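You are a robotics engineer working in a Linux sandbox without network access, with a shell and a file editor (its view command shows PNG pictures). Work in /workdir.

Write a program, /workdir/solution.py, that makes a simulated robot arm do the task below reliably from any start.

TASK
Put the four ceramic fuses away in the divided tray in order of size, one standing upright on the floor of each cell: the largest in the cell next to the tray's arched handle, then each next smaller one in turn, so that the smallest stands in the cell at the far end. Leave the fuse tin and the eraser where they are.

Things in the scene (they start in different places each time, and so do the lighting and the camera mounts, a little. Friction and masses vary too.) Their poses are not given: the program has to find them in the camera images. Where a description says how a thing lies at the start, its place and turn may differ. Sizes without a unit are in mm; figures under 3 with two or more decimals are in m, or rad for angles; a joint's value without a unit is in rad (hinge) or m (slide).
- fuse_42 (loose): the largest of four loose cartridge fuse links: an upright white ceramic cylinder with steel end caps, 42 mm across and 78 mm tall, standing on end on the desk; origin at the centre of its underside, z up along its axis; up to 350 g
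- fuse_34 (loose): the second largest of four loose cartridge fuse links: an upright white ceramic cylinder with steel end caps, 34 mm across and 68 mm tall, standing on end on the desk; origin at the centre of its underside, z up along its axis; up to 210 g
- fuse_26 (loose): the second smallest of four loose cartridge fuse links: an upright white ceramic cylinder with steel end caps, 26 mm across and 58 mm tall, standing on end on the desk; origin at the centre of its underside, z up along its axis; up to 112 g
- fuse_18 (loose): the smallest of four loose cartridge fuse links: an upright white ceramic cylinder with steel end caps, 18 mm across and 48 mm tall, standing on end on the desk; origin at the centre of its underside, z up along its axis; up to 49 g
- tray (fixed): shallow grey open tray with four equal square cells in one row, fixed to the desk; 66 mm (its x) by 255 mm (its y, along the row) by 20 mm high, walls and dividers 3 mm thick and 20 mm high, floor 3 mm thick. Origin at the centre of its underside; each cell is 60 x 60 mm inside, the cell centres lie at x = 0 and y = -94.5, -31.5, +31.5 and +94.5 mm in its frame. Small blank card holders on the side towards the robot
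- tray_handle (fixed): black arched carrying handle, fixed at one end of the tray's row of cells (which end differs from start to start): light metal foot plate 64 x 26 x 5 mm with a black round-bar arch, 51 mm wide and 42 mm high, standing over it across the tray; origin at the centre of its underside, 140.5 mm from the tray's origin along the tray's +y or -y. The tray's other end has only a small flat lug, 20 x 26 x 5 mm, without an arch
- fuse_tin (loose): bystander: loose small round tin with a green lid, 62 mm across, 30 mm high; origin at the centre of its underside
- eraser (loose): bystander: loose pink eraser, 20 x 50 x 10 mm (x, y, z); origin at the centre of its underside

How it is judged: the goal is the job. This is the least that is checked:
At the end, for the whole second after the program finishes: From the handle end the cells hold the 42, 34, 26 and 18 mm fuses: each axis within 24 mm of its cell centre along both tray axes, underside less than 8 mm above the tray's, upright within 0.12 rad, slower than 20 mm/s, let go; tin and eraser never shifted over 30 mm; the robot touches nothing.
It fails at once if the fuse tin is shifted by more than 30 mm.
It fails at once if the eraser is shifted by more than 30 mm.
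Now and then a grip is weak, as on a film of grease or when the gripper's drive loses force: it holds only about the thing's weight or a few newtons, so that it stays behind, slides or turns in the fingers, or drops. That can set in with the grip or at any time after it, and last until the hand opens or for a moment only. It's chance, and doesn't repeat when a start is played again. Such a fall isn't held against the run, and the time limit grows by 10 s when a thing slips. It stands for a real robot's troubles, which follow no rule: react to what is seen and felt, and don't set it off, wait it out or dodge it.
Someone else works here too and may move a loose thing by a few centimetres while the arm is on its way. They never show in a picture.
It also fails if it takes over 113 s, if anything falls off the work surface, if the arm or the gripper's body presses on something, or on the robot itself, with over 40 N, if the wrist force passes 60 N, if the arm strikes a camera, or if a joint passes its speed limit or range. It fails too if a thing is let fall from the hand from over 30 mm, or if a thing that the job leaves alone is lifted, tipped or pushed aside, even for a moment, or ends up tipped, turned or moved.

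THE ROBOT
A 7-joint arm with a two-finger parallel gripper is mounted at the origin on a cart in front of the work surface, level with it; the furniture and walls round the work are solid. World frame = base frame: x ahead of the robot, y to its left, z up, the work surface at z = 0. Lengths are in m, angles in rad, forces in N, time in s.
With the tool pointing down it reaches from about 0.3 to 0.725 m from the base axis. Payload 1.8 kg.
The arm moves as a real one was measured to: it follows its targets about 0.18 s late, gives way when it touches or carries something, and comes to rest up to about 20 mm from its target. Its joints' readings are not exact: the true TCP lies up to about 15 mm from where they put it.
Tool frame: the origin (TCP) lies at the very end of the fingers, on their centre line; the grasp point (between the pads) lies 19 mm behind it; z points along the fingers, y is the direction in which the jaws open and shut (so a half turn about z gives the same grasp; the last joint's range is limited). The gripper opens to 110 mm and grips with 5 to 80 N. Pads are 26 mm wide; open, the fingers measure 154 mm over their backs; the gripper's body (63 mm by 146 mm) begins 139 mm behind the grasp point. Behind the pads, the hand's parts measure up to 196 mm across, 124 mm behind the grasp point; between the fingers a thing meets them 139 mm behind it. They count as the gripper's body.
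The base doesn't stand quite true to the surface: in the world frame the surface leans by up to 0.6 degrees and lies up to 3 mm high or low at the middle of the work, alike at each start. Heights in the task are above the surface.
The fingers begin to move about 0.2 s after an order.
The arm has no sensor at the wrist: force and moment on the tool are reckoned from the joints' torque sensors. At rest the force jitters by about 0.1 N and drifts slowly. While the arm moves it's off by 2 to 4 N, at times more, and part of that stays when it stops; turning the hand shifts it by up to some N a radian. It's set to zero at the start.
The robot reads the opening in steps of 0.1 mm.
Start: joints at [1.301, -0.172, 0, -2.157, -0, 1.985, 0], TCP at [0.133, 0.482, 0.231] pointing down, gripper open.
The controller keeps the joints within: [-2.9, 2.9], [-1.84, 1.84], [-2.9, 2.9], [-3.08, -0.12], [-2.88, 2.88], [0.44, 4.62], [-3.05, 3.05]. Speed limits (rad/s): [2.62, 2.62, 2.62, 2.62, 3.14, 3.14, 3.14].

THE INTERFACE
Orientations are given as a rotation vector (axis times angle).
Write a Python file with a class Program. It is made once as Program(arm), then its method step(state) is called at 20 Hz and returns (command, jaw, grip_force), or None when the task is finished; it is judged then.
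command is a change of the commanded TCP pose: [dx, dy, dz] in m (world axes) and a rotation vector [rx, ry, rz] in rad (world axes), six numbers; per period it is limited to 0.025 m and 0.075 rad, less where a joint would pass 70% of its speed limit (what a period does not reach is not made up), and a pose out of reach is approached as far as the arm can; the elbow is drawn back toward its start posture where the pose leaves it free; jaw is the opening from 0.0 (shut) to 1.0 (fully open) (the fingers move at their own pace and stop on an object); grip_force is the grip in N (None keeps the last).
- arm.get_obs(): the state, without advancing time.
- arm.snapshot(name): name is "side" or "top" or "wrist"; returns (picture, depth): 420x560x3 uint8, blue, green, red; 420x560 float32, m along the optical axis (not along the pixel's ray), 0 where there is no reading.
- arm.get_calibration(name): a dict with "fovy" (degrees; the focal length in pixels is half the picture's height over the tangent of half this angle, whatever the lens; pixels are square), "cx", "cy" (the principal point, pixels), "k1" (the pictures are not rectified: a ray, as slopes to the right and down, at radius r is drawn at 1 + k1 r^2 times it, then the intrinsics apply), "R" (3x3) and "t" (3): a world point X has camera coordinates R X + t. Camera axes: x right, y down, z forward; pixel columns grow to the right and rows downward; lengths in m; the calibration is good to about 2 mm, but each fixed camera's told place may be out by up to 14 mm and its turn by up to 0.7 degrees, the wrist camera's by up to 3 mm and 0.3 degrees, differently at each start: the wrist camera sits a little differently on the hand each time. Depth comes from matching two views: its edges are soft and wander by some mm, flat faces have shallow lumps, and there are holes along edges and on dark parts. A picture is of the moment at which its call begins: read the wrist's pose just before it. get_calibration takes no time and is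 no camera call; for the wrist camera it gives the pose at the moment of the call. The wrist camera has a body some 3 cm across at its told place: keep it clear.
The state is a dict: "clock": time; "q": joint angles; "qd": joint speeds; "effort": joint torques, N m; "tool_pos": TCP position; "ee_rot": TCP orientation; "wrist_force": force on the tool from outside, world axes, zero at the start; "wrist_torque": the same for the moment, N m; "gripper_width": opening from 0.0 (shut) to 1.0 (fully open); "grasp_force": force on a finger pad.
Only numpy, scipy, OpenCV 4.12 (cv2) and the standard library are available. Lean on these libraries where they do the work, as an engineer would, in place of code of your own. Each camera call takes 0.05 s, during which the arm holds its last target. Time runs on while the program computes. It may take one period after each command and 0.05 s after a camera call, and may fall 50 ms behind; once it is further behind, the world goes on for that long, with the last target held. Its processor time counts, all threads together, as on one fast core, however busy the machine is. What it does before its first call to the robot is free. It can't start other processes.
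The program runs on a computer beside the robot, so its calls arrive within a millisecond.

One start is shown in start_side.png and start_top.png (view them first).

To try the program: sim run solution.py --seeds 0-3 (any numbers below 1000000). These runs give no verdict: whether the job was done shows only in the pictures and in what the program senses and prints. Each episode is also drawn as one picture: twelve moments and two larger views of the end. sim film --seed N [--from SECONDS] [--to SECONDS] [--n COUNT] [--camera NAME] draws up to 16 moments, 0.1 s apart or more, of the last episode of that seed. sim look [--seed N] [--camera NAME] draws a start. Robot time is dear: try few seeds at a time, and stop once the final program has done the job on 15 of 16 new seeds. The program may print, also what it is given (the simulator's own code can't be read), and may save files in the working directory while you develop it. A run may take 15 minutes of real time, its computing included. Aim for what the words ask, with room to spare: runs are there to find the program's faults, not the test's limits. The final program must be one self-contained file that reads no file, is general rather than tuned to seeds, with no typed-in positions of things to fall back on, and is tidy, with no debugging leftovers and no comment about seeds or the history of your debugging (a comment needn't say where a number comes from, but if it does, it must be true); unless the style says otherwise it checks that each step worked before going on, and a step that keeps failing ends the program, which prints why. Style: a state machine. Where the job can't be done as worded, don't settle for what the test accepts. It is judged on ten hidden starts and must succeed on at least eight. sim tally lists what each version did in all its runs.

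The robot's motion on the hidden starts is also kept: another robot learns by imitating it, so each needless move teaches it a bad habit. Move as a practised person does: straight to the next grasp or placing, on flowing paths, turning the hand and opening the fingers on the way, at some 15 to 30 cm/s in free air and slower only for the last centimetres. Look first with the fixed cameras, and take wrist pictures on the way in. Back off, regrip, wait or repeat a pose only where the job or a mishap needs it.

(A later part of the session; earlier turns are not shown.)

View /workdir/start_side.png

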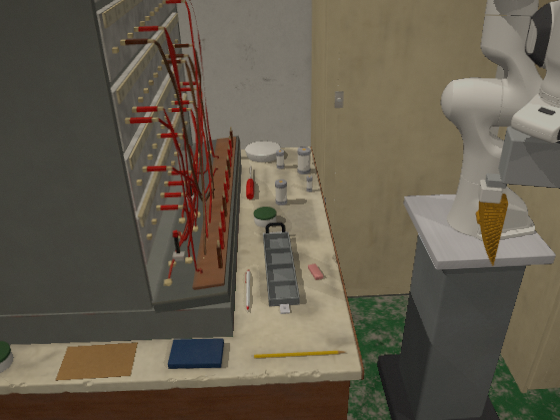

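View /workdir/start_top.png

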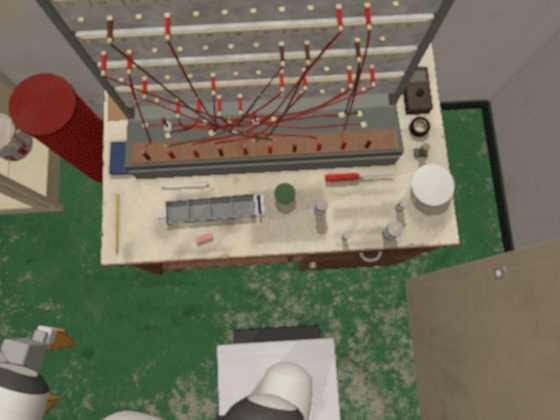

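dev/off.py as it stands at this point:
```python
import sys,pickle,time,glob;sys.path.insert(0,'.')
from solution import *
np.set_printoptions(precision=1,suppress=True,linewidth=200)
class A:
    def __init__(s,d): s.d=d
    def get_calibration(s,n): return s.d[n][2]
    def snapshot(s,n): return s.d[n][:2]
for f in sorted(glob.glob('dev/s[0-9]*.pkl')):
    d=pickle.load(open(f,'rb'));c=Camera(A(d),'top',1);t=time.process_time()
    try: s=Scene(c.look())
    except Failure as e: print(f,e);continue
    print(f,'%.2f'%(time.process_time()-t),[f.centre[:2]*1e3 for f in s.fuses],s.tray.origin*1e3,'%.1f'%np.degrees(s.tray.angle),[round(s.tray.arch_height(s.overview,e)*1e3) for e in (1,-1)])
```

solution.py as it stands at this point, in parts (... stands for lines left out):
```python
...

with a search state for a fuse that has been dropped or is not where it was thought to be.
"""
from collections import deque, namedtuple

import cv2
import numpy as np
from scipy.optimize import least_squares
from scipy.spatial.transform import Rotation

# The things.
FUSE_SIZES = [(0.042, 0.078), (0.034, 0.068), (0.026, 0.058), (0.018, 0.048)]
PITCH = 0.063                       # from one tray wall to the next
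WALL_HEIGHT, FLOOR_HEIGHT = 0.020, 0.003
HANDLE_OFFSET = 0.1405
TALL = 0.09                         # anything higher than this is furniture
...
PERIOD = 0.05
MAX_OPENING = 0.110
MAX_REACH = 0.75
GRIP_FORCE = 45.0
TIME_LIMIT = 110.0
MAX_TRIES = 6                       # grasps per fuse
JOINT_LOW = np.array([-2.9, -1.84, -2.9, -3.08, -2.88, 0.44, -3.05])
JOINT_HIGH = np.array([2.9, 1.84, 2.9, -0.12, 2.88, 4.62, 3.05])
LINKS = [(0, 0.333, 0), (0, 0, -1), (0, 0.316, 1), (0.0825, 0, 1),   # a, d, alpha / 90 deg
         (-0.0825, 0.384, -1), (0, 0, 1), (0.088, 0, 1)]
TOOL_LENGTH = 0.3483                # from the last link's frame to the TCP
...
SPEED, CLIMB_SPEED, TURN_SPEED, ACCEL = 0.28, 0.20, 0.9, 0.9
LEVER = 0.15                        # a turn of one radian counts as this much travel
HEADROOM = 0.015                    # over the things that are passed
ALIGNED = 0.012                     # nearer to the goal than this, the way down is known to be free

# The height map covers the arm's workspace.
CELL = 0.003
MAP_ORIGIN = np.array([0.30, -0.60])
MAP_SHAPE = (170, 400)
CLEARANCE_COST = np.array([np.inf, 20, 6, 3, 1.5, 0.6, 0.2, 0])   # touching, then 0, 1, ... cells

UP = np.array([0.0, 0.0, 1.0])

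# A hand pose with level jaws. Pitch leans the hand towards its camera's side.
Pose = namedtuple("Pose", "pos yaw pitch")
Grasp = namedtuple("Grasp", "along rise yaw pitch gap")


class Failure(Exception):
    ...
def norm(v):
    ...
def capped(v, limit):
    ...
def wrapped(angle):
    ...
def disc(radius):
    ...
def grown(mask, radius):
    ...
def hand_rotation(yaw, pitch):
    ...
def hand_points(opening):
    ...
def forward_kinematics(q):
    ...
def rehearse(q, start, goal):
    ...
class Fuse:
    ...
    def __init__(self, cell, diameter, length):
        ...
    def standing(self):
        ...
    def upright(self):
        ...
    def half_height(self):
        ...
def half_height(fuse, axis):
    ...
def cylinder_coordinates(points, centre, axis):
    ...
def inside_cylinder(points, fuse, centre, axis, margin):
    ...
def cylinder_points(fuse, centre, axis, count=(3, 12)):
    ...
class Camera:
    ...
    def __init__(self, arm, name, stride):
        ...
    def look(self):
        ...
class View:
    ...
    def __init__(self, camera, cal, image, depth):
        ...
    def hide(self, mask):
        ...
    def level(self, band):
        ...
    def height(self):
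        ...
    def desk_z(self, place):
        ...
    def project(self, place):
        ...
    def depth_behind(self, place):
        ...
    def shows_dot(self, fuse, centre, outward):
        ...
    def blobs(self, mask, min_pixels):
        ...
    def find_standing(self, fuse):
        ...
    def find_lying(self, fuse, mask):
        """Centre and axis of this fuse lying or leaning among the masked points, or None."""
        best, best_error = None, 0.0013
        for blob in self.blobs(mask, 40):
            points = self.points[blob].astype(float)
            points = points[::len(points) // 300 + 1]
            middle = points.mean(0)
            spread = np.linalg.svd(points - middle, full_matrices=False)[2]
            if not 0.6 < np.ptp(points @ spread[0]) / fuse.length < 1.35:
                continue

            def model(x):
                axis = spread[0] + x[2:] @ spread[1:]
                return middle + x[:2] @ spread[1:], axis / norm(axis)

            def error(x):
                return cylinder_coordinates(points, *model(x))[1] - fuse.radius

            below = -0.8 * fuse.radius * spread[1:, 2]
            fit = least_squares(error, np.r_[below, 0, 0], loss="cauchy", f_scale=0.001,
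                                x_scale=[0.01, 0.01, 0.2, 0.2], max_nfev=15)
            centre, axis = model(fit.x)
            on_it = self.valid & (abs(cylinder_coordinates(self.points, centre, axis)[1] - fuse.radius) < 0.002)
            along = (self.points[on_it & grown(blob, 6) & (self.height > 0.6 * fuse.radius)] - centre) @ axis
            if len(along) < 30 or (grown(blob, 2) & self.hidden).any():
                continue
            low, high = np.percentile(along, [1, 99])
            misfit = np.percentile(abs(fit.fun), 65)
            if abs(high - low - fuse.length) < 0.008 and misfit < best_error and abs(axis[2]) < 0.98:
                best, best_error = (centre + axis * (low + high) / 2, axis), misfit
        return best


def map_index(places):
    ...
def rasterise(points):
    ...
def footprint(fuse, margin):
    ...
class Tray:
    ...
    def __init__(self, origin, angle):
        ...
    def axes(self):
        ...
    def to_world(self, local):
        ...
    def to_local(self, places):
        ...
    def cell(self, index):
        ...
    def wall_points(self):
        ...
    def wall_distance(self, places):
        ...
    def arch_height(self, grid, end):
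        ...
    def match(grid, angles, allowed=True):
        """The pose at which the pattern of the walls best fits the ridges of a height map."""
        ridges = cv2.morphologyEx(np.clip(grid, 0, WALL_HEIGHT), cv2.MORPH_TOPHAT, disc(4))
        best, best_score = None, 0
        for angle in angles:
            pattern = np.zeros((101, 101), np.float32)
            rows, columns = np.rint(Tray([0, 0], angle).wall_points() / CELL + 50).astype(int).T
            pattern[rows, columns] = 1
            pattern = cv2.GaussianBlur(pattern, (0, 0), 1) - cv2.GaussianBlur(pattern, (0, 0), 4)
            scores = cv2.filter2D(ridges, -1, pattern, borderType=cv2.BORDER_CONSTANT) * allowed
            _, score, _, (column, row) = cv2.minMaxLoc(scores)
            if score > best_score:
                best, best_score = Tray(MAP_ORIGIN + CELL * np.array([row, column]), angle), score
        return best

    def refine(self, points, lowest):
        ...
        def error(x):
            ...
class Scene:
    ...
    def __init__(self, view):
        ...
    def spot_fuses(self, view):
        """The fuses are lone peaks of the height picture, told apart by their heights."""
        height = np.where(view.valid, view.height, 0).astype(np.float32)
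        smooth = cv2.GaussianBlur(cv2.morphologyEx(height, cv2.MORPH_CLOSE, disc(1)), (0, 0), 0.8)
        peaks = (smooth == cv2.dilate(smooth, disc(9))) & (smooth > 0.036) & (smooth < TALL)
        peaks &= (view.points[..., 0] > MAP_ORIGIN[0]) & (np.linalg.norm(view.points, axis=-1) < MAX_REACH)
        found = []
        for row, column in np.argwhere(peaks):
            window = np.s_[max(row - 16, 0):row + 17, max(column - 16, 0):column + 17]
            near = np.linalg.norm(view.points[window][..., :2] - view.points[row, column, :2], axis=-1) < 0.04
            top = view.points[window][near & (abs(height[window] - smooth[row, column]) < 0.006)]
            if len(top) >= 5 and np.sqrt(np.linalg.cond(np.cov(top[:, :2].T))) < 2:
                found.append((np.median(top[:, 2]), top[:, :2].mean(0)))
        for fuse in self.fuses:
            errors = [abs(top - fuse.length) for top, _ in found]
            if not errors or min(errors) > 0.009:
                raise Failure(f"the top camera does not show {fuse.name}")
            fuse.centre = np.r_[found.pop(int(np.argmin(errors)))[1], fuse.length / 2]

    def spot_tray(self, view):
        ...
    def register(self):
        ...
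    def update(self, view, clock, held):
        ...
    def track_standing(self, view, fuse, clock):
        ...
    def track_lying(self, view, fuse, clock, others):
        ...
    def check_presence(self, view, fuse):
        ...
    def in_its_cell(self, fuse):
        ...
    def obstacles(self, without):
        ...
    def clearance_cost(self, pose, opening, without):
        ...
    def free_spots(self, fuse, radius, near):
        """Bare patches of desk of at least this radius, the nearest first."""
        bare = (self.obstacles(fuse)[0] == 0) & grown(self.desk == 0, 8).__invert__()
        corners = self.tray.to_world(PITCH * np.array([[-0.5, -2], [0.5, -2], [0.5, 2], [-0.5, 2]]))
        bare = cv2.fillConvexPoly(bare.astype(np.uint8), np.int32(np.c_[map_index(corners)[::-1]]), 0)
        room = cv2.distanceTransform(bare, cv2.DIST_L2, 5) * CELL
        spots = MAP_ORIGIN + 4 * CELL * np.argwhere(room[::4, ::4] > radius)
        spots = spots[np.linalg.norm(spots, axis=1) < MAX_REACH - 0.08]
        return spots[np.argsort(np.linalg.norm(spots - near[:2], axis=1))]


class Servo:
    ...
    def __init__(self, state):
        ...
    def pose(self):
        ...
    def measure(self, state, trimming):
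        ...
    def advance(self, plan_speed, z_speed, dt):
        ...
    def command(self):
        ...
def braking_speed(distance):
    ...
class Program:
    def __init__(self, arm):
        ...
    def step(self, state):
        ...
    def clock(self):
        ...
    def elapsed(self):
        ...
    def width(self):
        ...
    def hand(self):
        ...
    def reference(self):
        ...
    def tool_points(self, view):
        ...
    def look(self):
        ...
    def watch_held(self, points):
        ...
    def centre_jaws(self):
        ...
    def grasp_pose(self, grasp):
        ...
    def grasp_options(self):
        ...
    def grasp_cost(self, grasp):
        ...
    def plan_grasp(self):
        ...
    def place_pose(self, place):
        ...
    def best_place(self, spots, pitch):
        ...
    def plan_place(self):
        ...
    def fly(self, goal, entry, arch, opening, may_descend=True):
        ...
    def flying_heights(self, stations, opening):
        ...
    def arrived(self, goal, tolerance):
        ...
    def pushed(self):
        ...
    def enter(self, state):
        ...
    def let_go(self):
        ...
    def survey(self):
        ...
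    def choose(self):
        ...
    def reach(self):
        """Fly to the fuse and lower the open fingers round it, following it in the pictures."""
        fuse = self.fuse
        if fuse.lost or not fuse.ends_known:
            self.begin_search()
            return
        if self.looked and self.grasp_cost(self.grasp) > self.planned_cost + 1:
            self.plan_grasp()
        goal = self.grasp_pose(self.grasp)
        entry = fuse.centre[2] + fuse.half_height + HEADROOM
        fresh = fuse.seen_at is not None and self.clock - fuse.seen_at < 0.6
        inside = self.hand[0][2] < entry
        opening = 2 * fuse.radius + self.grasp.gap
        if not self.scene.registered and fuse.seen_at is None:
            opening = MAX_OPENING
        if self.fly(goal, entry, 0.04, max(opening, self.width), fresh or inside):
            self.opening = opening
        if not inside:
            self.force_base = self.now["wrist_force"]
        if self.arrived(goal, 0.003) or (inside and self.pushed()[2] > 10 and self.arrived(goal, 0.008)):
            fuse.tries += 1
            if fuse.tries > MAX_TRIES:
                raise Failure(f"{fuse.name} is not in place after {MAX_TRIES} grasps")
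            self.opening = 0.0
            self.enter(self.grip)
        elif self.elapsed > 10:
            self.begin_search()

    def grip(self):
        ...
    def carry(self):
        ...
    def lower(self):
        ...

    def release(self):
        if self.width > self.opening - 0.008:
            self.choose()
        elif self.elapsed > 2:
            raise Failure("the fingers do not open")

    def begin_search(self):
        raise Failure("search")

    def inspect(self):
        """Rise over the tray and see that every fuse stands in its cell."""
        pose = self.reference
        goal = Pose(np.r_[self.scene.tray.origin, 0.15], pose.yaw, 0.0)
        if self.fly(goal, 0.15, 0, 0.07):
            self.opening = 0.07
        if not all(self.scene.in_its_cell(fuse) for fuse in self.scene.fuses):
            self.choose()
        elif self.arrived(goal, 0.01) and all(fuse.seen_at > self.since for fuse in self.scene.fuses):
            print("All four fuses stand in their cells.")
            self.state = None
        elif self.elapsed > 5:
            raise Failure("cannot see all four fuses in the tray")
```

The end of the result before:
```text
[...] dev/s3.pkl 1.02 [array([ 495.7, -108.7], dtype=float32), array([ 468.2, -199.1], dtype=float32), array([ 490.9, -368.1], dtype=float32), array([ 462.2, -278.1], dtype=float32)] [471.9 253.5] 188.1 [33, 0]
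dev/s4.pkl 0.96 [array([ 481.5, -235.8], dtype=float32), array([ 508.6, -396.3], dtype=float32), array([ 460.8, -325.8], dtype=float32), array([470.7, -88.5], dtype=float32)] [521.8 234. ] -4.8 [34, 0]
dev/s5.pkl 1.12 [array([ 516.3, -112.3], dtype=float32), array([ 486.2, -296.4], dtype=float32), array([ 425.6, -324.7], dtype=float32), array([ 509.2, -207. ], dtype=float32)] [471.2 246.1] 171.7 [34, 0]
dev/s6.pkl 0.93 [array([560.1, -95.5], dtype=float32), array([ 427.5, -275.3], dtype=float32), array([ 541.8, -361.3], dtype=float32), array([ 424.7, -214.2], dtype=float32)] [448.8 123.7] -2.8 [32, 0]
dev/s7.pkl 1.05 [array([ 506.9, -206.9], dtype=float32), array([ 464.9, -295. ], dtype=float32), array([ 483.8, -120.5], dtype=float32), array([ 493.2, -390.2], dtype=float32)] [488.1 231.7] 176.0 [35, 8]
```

```bash
cd /workdir; python3 - <<'E'
s=open('solution.py').read()
s=s.replace("cv2.dilate(smooth, disc(9))","cv2.dilate(smooth, disc(4))")
s=s.replace("""axis=-1) < 0.04
            top = view.points[window][near & (abs(height[window] - smooth[row, column]) < 0.006)]
            if len(top) >= 5 and np.sqrt(np.linalg.cond(np.cov(top[:, :2].T))) < 2:
                found.append((np.median(top[:, 2]), top[:, :2].mean(0)))
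""","""axis=-1) < 0.045
            level = near & (abs(height[window] - smooth[row, column]) < 0.006)
            labels = cv2.connectedComponents(level.astype(np.uint8))[1]
            top = view.points[window][level & (labels == np.bincount(labels[level], minlength=1).argmax())]
            if len(top) < 5 or np.linalg.cond(np.cov(top[:, :2].T)) > 4:
                continue
            middle = top[:, :2].mean(0).astype(float)
            if all(norm(middle - other) > 0.02 for _, other in found):
                found.append((np.median(top[:, 2]), middle))
        print([(round(t*1e3),np.round(m*1e3)) for t,m in found])
""")
open('solution.py','w').write(s)
E
OMP_NUM_THREADS=1 python3 -m cProfile -s tottime dev/off.py | head -40
```

```text
[(78, array([ 508., -173.])), (58, array([ 510., -295.])), (47, array([ 469., -327.])), (69, array([458., -57.]))]
dev/s0.pkl 0.96 [array([ 508.3, -172.6]), array([458.3, -57.3]), array([ 510.2, -295.3]), array([ 468.9, -327. ])] [515.6 191.9] 171.4 [33, 7]
[(56, array([ 516., -387.])), (43, array([ 514., -264.])), (66, array([507., -66.])), (78, array([ 498., -319.]))]
dev/s1.pkl 0.90 [array([ 497.9, -318.5]), array([506.9, -66.4]), array([ 516.1, -387.3]), array([ 513.6, -264.1])] [492.1 188.3] 173.2 [35, 0]
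[(69, array([ 518., -313.])), (78, array([ 492., -399.])), (44, array([ 492., -123.])), (56, array([ 495., -215.]))]
dev/s2.pkl 1.12 [array([ 492.1, -399.3]), array([ 518. , -313.4]), array([ 495. , -215.2]), array([ 492.1, -122.7])] [465.3 155.3] 181.7 [30, 0]
[(76, array([ 496., -109.])), (56, array([ 491., -368.])), (68, array([ 468., -199.])), (44, array([ 462., -278.]))]
dev/s3.pkl 1.07 [array([ 495.7, -108.7]), array([ 468.2, -199.1]), array([ 490.9, -368.1]), array([ 462.2, -278.1])] [471.9 253.5] 188.1 [33, 0]
[(67, array([ 509., -396.])), (78, array([ 481., -236.])), (57, array([ 461., -326.])), (43, array([471., -88.]))]
dev/s4.pkl 0.93 [array([ 481.5, -235.8]), array([ 508.6, -396.3]), array([ 460.8, -325.8]), array([470.7, -88.5])] [521.8 234. ] -4.8 [34, 0]
[(77, array([ 516., -112.])), (46, array([ 509., -207.])), (67, array([ 486., -296.])), (56, array([ 426., -325.]))]
dev/s5.pkl 1.02 [array([ 516.3, -112.3]), array([ 486.2, -296.4]), array([ 425.6, -324.7]), array([ 509.2, -207. ])] [471.2 246.1] 171.7 [34, 0]
[(79, array([560., -96.])), (56, array([ 542., -361.])), (68, array([ 428., -275.])), (45, array([ 425., -214.]))]
dev/s6.pkl 0.93 [array([560.1, -95.5]), array([ 427.5, -275.3]), array([ 541.8, -361.3]), array([ 424.7, -214.2])] [448.8 123.7] -2.8 [32, 0]
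[(79, array([ 507., -207.])), (45, array([ 493., -390.])), (57, array([ 484., -120.])), (67, array([ 465., -295.]))]
dev/s7.pkl 1.01 [array([ 506.9, -206.9]), array([ 464.9, -295. ]), array([ 483.8, -120.5]), array([ 493.2, -390.2])] [488.1 231.7] 176.0 [35, 8]
         763284 function calls (746837 primitive calls) in 9.148 seconds

   Ordered by: internal time

   ncalls  tottime  percall  cumtime  percall filename:lineno(function)
      480    6.531    0.014    6.531    0.014 {filter2D}
        8    0.178    0.022    0.178    0.022 {undistortPoints}
        8    0.116    0.015    7.058    0.882 solution.py:398(match)
       80    0.112    0.001    0.143    0.002 solution.py:339(map_index)
        8    0.109    0.014    7.860    0.982 solution.py:435(__init__)
       16    0.104    0.007    0.104    0.007 {method 'at' of 'numpy.ufunc' objects}
      968    0.102    0.000    0.102    0.000 {GaussianBlur}
     2478    0.090    0.000    0.090    0.000 {method 'astype' of 'numpy.ndarray' objects}
     3612    0.087    0.000    0.118    0.000 _index_tricks_impl.py:344(__getitem__)
      488    0.081    0.000    0.081    0.000 {built-in method marshal.loads}
    88/85    0.067    0.001    0.072    0.001 {built-in method _imp.create_dynamic}
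        8    0.064    0.008    7.236    0.904 solution.py:480(spot_tray)
      916    0.053    0.000    0.053    0.000 {method 'reduce' of 'numpy.ufunc' objects}
       48    0.052    0.001    0.053    0.001 _shape_base_impl.py:676(dstack)
     1088    0.043    0.000    0.064    0.000 function_base.py:26(linspace)
       48    0.028    0.001    0.028    0.001 {morphologyEx}
        8    0.027    0.003    0.065    0.008 solution.py:217(level)
      480    0.027    0.000    0.027    0.000 {minMaxLoc}
    88/56    0.027    0.000    0.362    0.006 {built-in method _imp.exec_dynamic}
```

```bash
cd /workdir; python3 - <<'E'
s=open('solution.py').read()
def rep(a,b):
    global s
    assert s.count(a)==1,(s.count(a),a)
    s=s.replace(a,b)
rep("        print([(round(t*1e3),np.round(m*1e3)) for t,m in found])\n","")
rep("from scipy.optimize","from scipy.fft import irfft2, rfft2\nfrom scipy.optimize")
rep("""        best, best_score = None, 0
        for angle in angles:
            pattern = np.zeros((101, 101), np.float32)
            rows, columns = np.rint(Tray([0, 0], angle).wall_points() / CELL + 50).astype(int).T
            pattern[rows, columns] = 1
            pattern = cv2.GaussianBlur(pattern, (0, 0), 1) - cv2.GaussianBlur(pattern, (0, 0), 4)
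            scores = cv2.filter2D(ridges, -1, pattern, borderType=cv2.BORDER_CONSTANT) * allowed
""","""        spectrum = rfft2(cv2.GaussianBlur(ridges, (0, 0), 1) - cv2.GaussianBlur(ridges, (0, 0), 4))
        best, best_score = None, 0
        for angle in angles:
            pattern = np.zeros(MAP_SHAPE, np.float32)
            np.add.at(pattern, tuple(np.rint(Tray([0, 0], angle).wall_points() / CELL).astype(int).T), 1)
            scores = irfft2(spectrum * rfft2(pattern).conj(), MAP_SHAPE) * allowed
""")
rep("if len(along) < 30 or (grown(blob, 2) & self.hidden).any():","if len(along) < 30:")
rep("grown(self.desk == 0, 8).__invert__()","~grown(self.desk == 0, 8)")
rep("""    def begin_search(self):
        raise Failure("search")
""",'''    def begin_search(self):
        """Look where the fuse was last known to be, then along the desk."""
        desk = MAP_ORIGIN + CELL * np.argwhere((self.scene.desk > 0) & (self.scene.overview < TALL))
        x = np.median(desk[abs(desk[:, 1]) < 0.3, 0])
        low, high = desk[:, 1].min() + 0.12, desk[:, 1].max() - 0.16
        first = np.clip(self.fuse.centre[1] - 0.05, low, high)
        stops = [first] + sorted([low, high], key=lambda y: abs(y - first))
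        self.route = [Pose(np.array([x, y, LOOKOUT_HEIGHT]), np.pi / 2, 0.0) for y in stops]
        self.enter(self.search)

    def end_on_lookout(self):
        """A pose from which the wrist camera sees an end face of the lying fuse past the fingers."""
        fuse, options = self.fuse, []
        for outward in (fuse.axis, -fuse.axis):
            heading = np.arctan2(outward[1], outward[0])
            eye = fuse.centre[:2] + (0.14 + fuse.length / 2) * outward[:2] / norm(outward[:2])
            for yaw in wrapped(heading + np.radians([0, 90, -90]) - np.pi / 4) + np.pi / 4:
                pos = eye - CAMERA_OFFSET * np.array([np.cos(yaw), np.sin(yaw)])
                pose = Pose(np.r_[pos, LOOKOUT_HEIGHT], yaw, 0.0)
                if outward[2] > -0.1 and 0.3 < norm(pos) < 0.68 and abs(yaw - np.arctan2(pos[1], pos[0])) < 2.5:
                    cost = self.scene.clearance_cost(pose, MAX_OPENING, fuse)
                    options.append((cost + abs(yaw - self.reference.yaw), pose))
        return [pose for cost, pose in sorted(options, key=lambda o: o[0]) if np.isfinite(cost)][:3]

    def search(self):
        """Visit the lookouts until the fuse has been found and its top end is known."""
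        fuse = self.fuse
        if not fuse.lost and fuse.ends_known:
            self.choose()
            return
        if not fuse.lost and self.state == self.search:
            self.route = self.end_on_lookout()
            self.enter(self.find_top)
            return
        if not self.route:
            raise Failure(f"cannot find {fuse.name}" if fuse.lost else f"cannot see which end of {fuse.name} is its top")
        goal = self.route[0]
        if self.fly(goal, goal.pos[2], 0, MAX_OPENING):
            self.opening = MAX_OPENING
        if not self.arrived(goal, 0.01):
            self.since = self.clock
        elif self.elapsed > 0.4:
            self.route.pop(0)

    def find_top(self):
        if self.fuse.lost:
            self.begin_search()
        else:
            self.search()
''')
rep("UP = np.array","LOOKOUT_HEIGHT = 0.16\nCAMERA_OFFSET = 0.065\n\nUP = np.array")
rep("""        fresh = fuse.seen_at is not None and self.clock - fuse.seen_at < 0.6
""","""        fresh = fuse.seen_at is not None and self.clock - fuse.seen_at < (0.6 if fuse.upright else 4)
""")
rep("""        elif self.elapsed > 10:
            self.begin_search()
""","""        elif self.elapsed > 10:
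            fuse.lost = fuse.fallen = True
""")
open('solution.py','w').write(s)
E
OMP_NUM_THREADS=1 python3 dev/off.py
cat > dev/hook.py <<'E'

import pickle, time, os
Base = Program
np.set_printoptions(precision=1, suppress=True, linewidth=200)
class Rec:
    def __init__(s, arm): s.arm=arm; s.pics=[]; s.st=None
    def get_obs(s): return s.arm.get_obs()
    def get_calibration(s,n): s.c=s.arm.get_calibration(n); return s.c
    def snapshot(s,n):
        r=s.arm.snapshot(n); s.pics.append((n,s.st,s.c,r[0],r[1])); return r
class Program(Base):
    def __init__(s, arm):
        s.rec=Rec(arm); Base.__init__(s,s.rec); s.L=[]; s.last=None
    def inject(s, r): return r
    def step(s, st):
        s.rec.st=st; t=time.process_time()
        try: r=s.inject(Base.step(s,st))
        except Exception:
            import traceback; print(traceback.format_exc()); r=None
        n=s.state.__name__ if s.state else 'end'
        f=s.fuse
        s.L.append(dict(st=st,state=n,ref=tuple(s.reference),hand=s.hand[0],err=s.servo.error.copy(),trim=s.servo.trim.copy(),slid=s.slid,held=s.held,cpu=time.process_time()-t,looked=s.looked,op=s.opening,
            fuses=[(g.centre.copy(),g.axis.copy(),g.lost,g.seen_at,g.ends_known) for g in s.scene.fuses] if s.scene else None,cell=f.cell if f else None,tray=(s.scene.tray.origin.copy(),s.scene.tray.angle,s.scene.registered) if s.scene else None))
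        if n!=s.last and n not in ('lower','carry'):
            print('%.1f %s %s'%(st['clock'],n,f.name[4:6] if f else ''), 'slid %.1f'%(s.slid*1e3) if n=='release' else '', ('yaw %d pitch %d gap %d cost %.1f'%(np.degrees(s.grasp.yaw),np.degrees(s.grasp.pitch),s.grasp.gap*1e3,s.planned_cost)) if n=='grip' else '', end=' |\n' if n=='release' else ' | ')
        s.last=n
        if r is None:
            if s.scene: print('final',[np.r_[s.scene.tray.to_local(g.centre)-s.scene.tray.to_local(s.scene.tray.cell(g.cell)),g.centre[2]-g.length/2]*1e3 for g in s.scene.fuses])
            k=0
            while os.path.exists(f'/workdir/dev/r{k}.pkl'): k+=1
            pickle.dump((s.L,s.rec.pics),open(f'/workdir/dev/r{k}.pkl','wb')); print('log',k)
        return r
E
cat > dev/run.sh <<'E'
cd /workdir; cat solution.py dev/hook.py $2 > dev/cur.py; sim run dev/cur.py --seeds $1
E
cat > dev/tr.py <<'E'
import sys,pickle,numpy as np
np.set_printoptions(precision=1,suppress=True,linewidth=250)
L,P=pickle.load(open(f'dev/r{sys.argv[1]}.pkl','rb'));a,b=float(sys.argv[2]),float(sys.argv[3]);n=int(sys.argv[4]) if len(sys.argv)>4 else 1
for l in L[::n]:
    st=l['st']
    if a<=st['clock']<=b:
        f=l['fuses'][l['cell']]
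        print('%.2f %-6s'%(st['clock'],l['state']),'*' if l['looked'] else ' ','hand',l['hand']*1e3,'refz %.0f y%.0f p%.0f'%(l['ref'][0][2]*1e3,*np.degrees(l['ref'][1:])),'err',l['err'][:3]*1e3,'F',st['wrist_force'],'w%.1f g%.0f'%(st['gripper_width']*110,st['grasp_force']),('held %s'%(l['held'][0]*1e3)) if l['held'] else ('f %s%s'%(f[0]*1e3,' LOST' if f[2] else '')),'cpu%.0f'%(l['cpu']*1e3))
E
bash dev/run.sh 0
```

```text
dev/s0.pkl 0.22 [array([ 508.3, -172.6]), array([458.3, -57.3]), array([ 510.2, -295.3]), array([ 468.9, -327. ])] [515.6 191.9] 171.4 [33, 7]
dev/s1.pkl 0.21 [array([ 497.9, -318.5]), array([506.9, -66.4]), array([ 516.1, -387.3]), array([ 513.6, -264.1])] [492.1 188.3] 173.2 [35, 0]
dev/s2.pkl 0.20 [array([ 492.1, -399.3]), array([ 518. , -313.4]), array([ 495. , -215.2]), array([ 492.1, -122.7])] [465.3 155.3] 181.7 [30, 0]
dev/s3.pkl 0.18 [array([ 495.7, -108.7]), array([ 468.2, -199.1]), array([ 490.9, -368.1]), array([ 462.2, -278.1])] [471.9 253.5] 188.1 [33, 0]
dev/s4.pkl 0.20 [array([ 481.5, -235.8]), array([ 508.6, -396.3]), array([ 460.8, -325.8]), array([470.7, -88.5])] [521.8 234. ] -4.8 [34, 0]
dev/s5.pkl 0.18 [array([ 516.3, -112.3]), array([ 486.2, -296.4]), array([ 425.6, -324.7]), array([ 509.2, -207. ])] [471.2 246.1] 171.7 [34, 0]
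dev/s6.pkl 0.21 [array([560.1, -95.5]), array([ 427.5, -275.3]), array([ 541.8, -361.3]), array([ 424.7, -214.2])] [448.8 123.7] -2.8 [32, 0]
dev/s7.pkl 0.21 [array([ 506.9, -206.9]), array([ 464.9, -295. ]), array([ 483.8, -120.5]), array([ 493.2, -390.2])] [488.1 231.7] 176.0 [35, 8]
seed 0: stopped at 48.26 s: the program stopped with an error, or used up its computing time (48.26 s, 0.16 s of it while the program computed)
  peaks (forces smoothed over 0.04 s; joint_speed as a share of its limit): {'wrist_N': 31.4, 'joint_speed': 0.35}
  printed:
    Traceback (most recent call last):
      File "/workdir/dev/cur.py", line 1138, in step
        pickle.dump((s.L,s.rec.pics),open(f'/workdir/dev/r{k}.pkl','wb')); print('log',k)
        ~~~~~~~~~~~^^^^^^^^^^^^^^^^^^^^^^^^^^^^^^^^^^^^^^^^^^^^^^^^^^^^^^
    OSError: [Errno 27] File too large
    0.2 reach 42   | 4.1 grip 42  yaw 80 pitch 0 gap 36 cost 0.0 | 14.7 release 42 slid -4.7  |
    15.1 reach 34   | 18.7 grip 34  yaw 82 pitch 0 gap 36 cost 0.0 | 22.3 release 34 slid -1.4  |
    22.7 reach 26   | 30.4 grip 26  yaw 82 pitch 0 gap 22 cost 0.2 | 35.5 release 26 slid -1.9  |
    35.8 reach 18   | 41.6 grip 18  yaw 82 pitch 0 gap 36 cost 0.0 | 46.9 release 18 slid -2.3  |
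    47.2 inspect 18   | 47.8 search 18   | Stopped: there is no room to grasp the 18 mm fuse.
    final [array([5. , 3.3, 3.1]), array([1.8, 2.6, 3.1]), array([2.1, 2.4, 2.9]), array([-89.1, 239.9, -22.2])]
seed 0 drawn, picture: /workdir/pics/film_10_0.png
1 run
```

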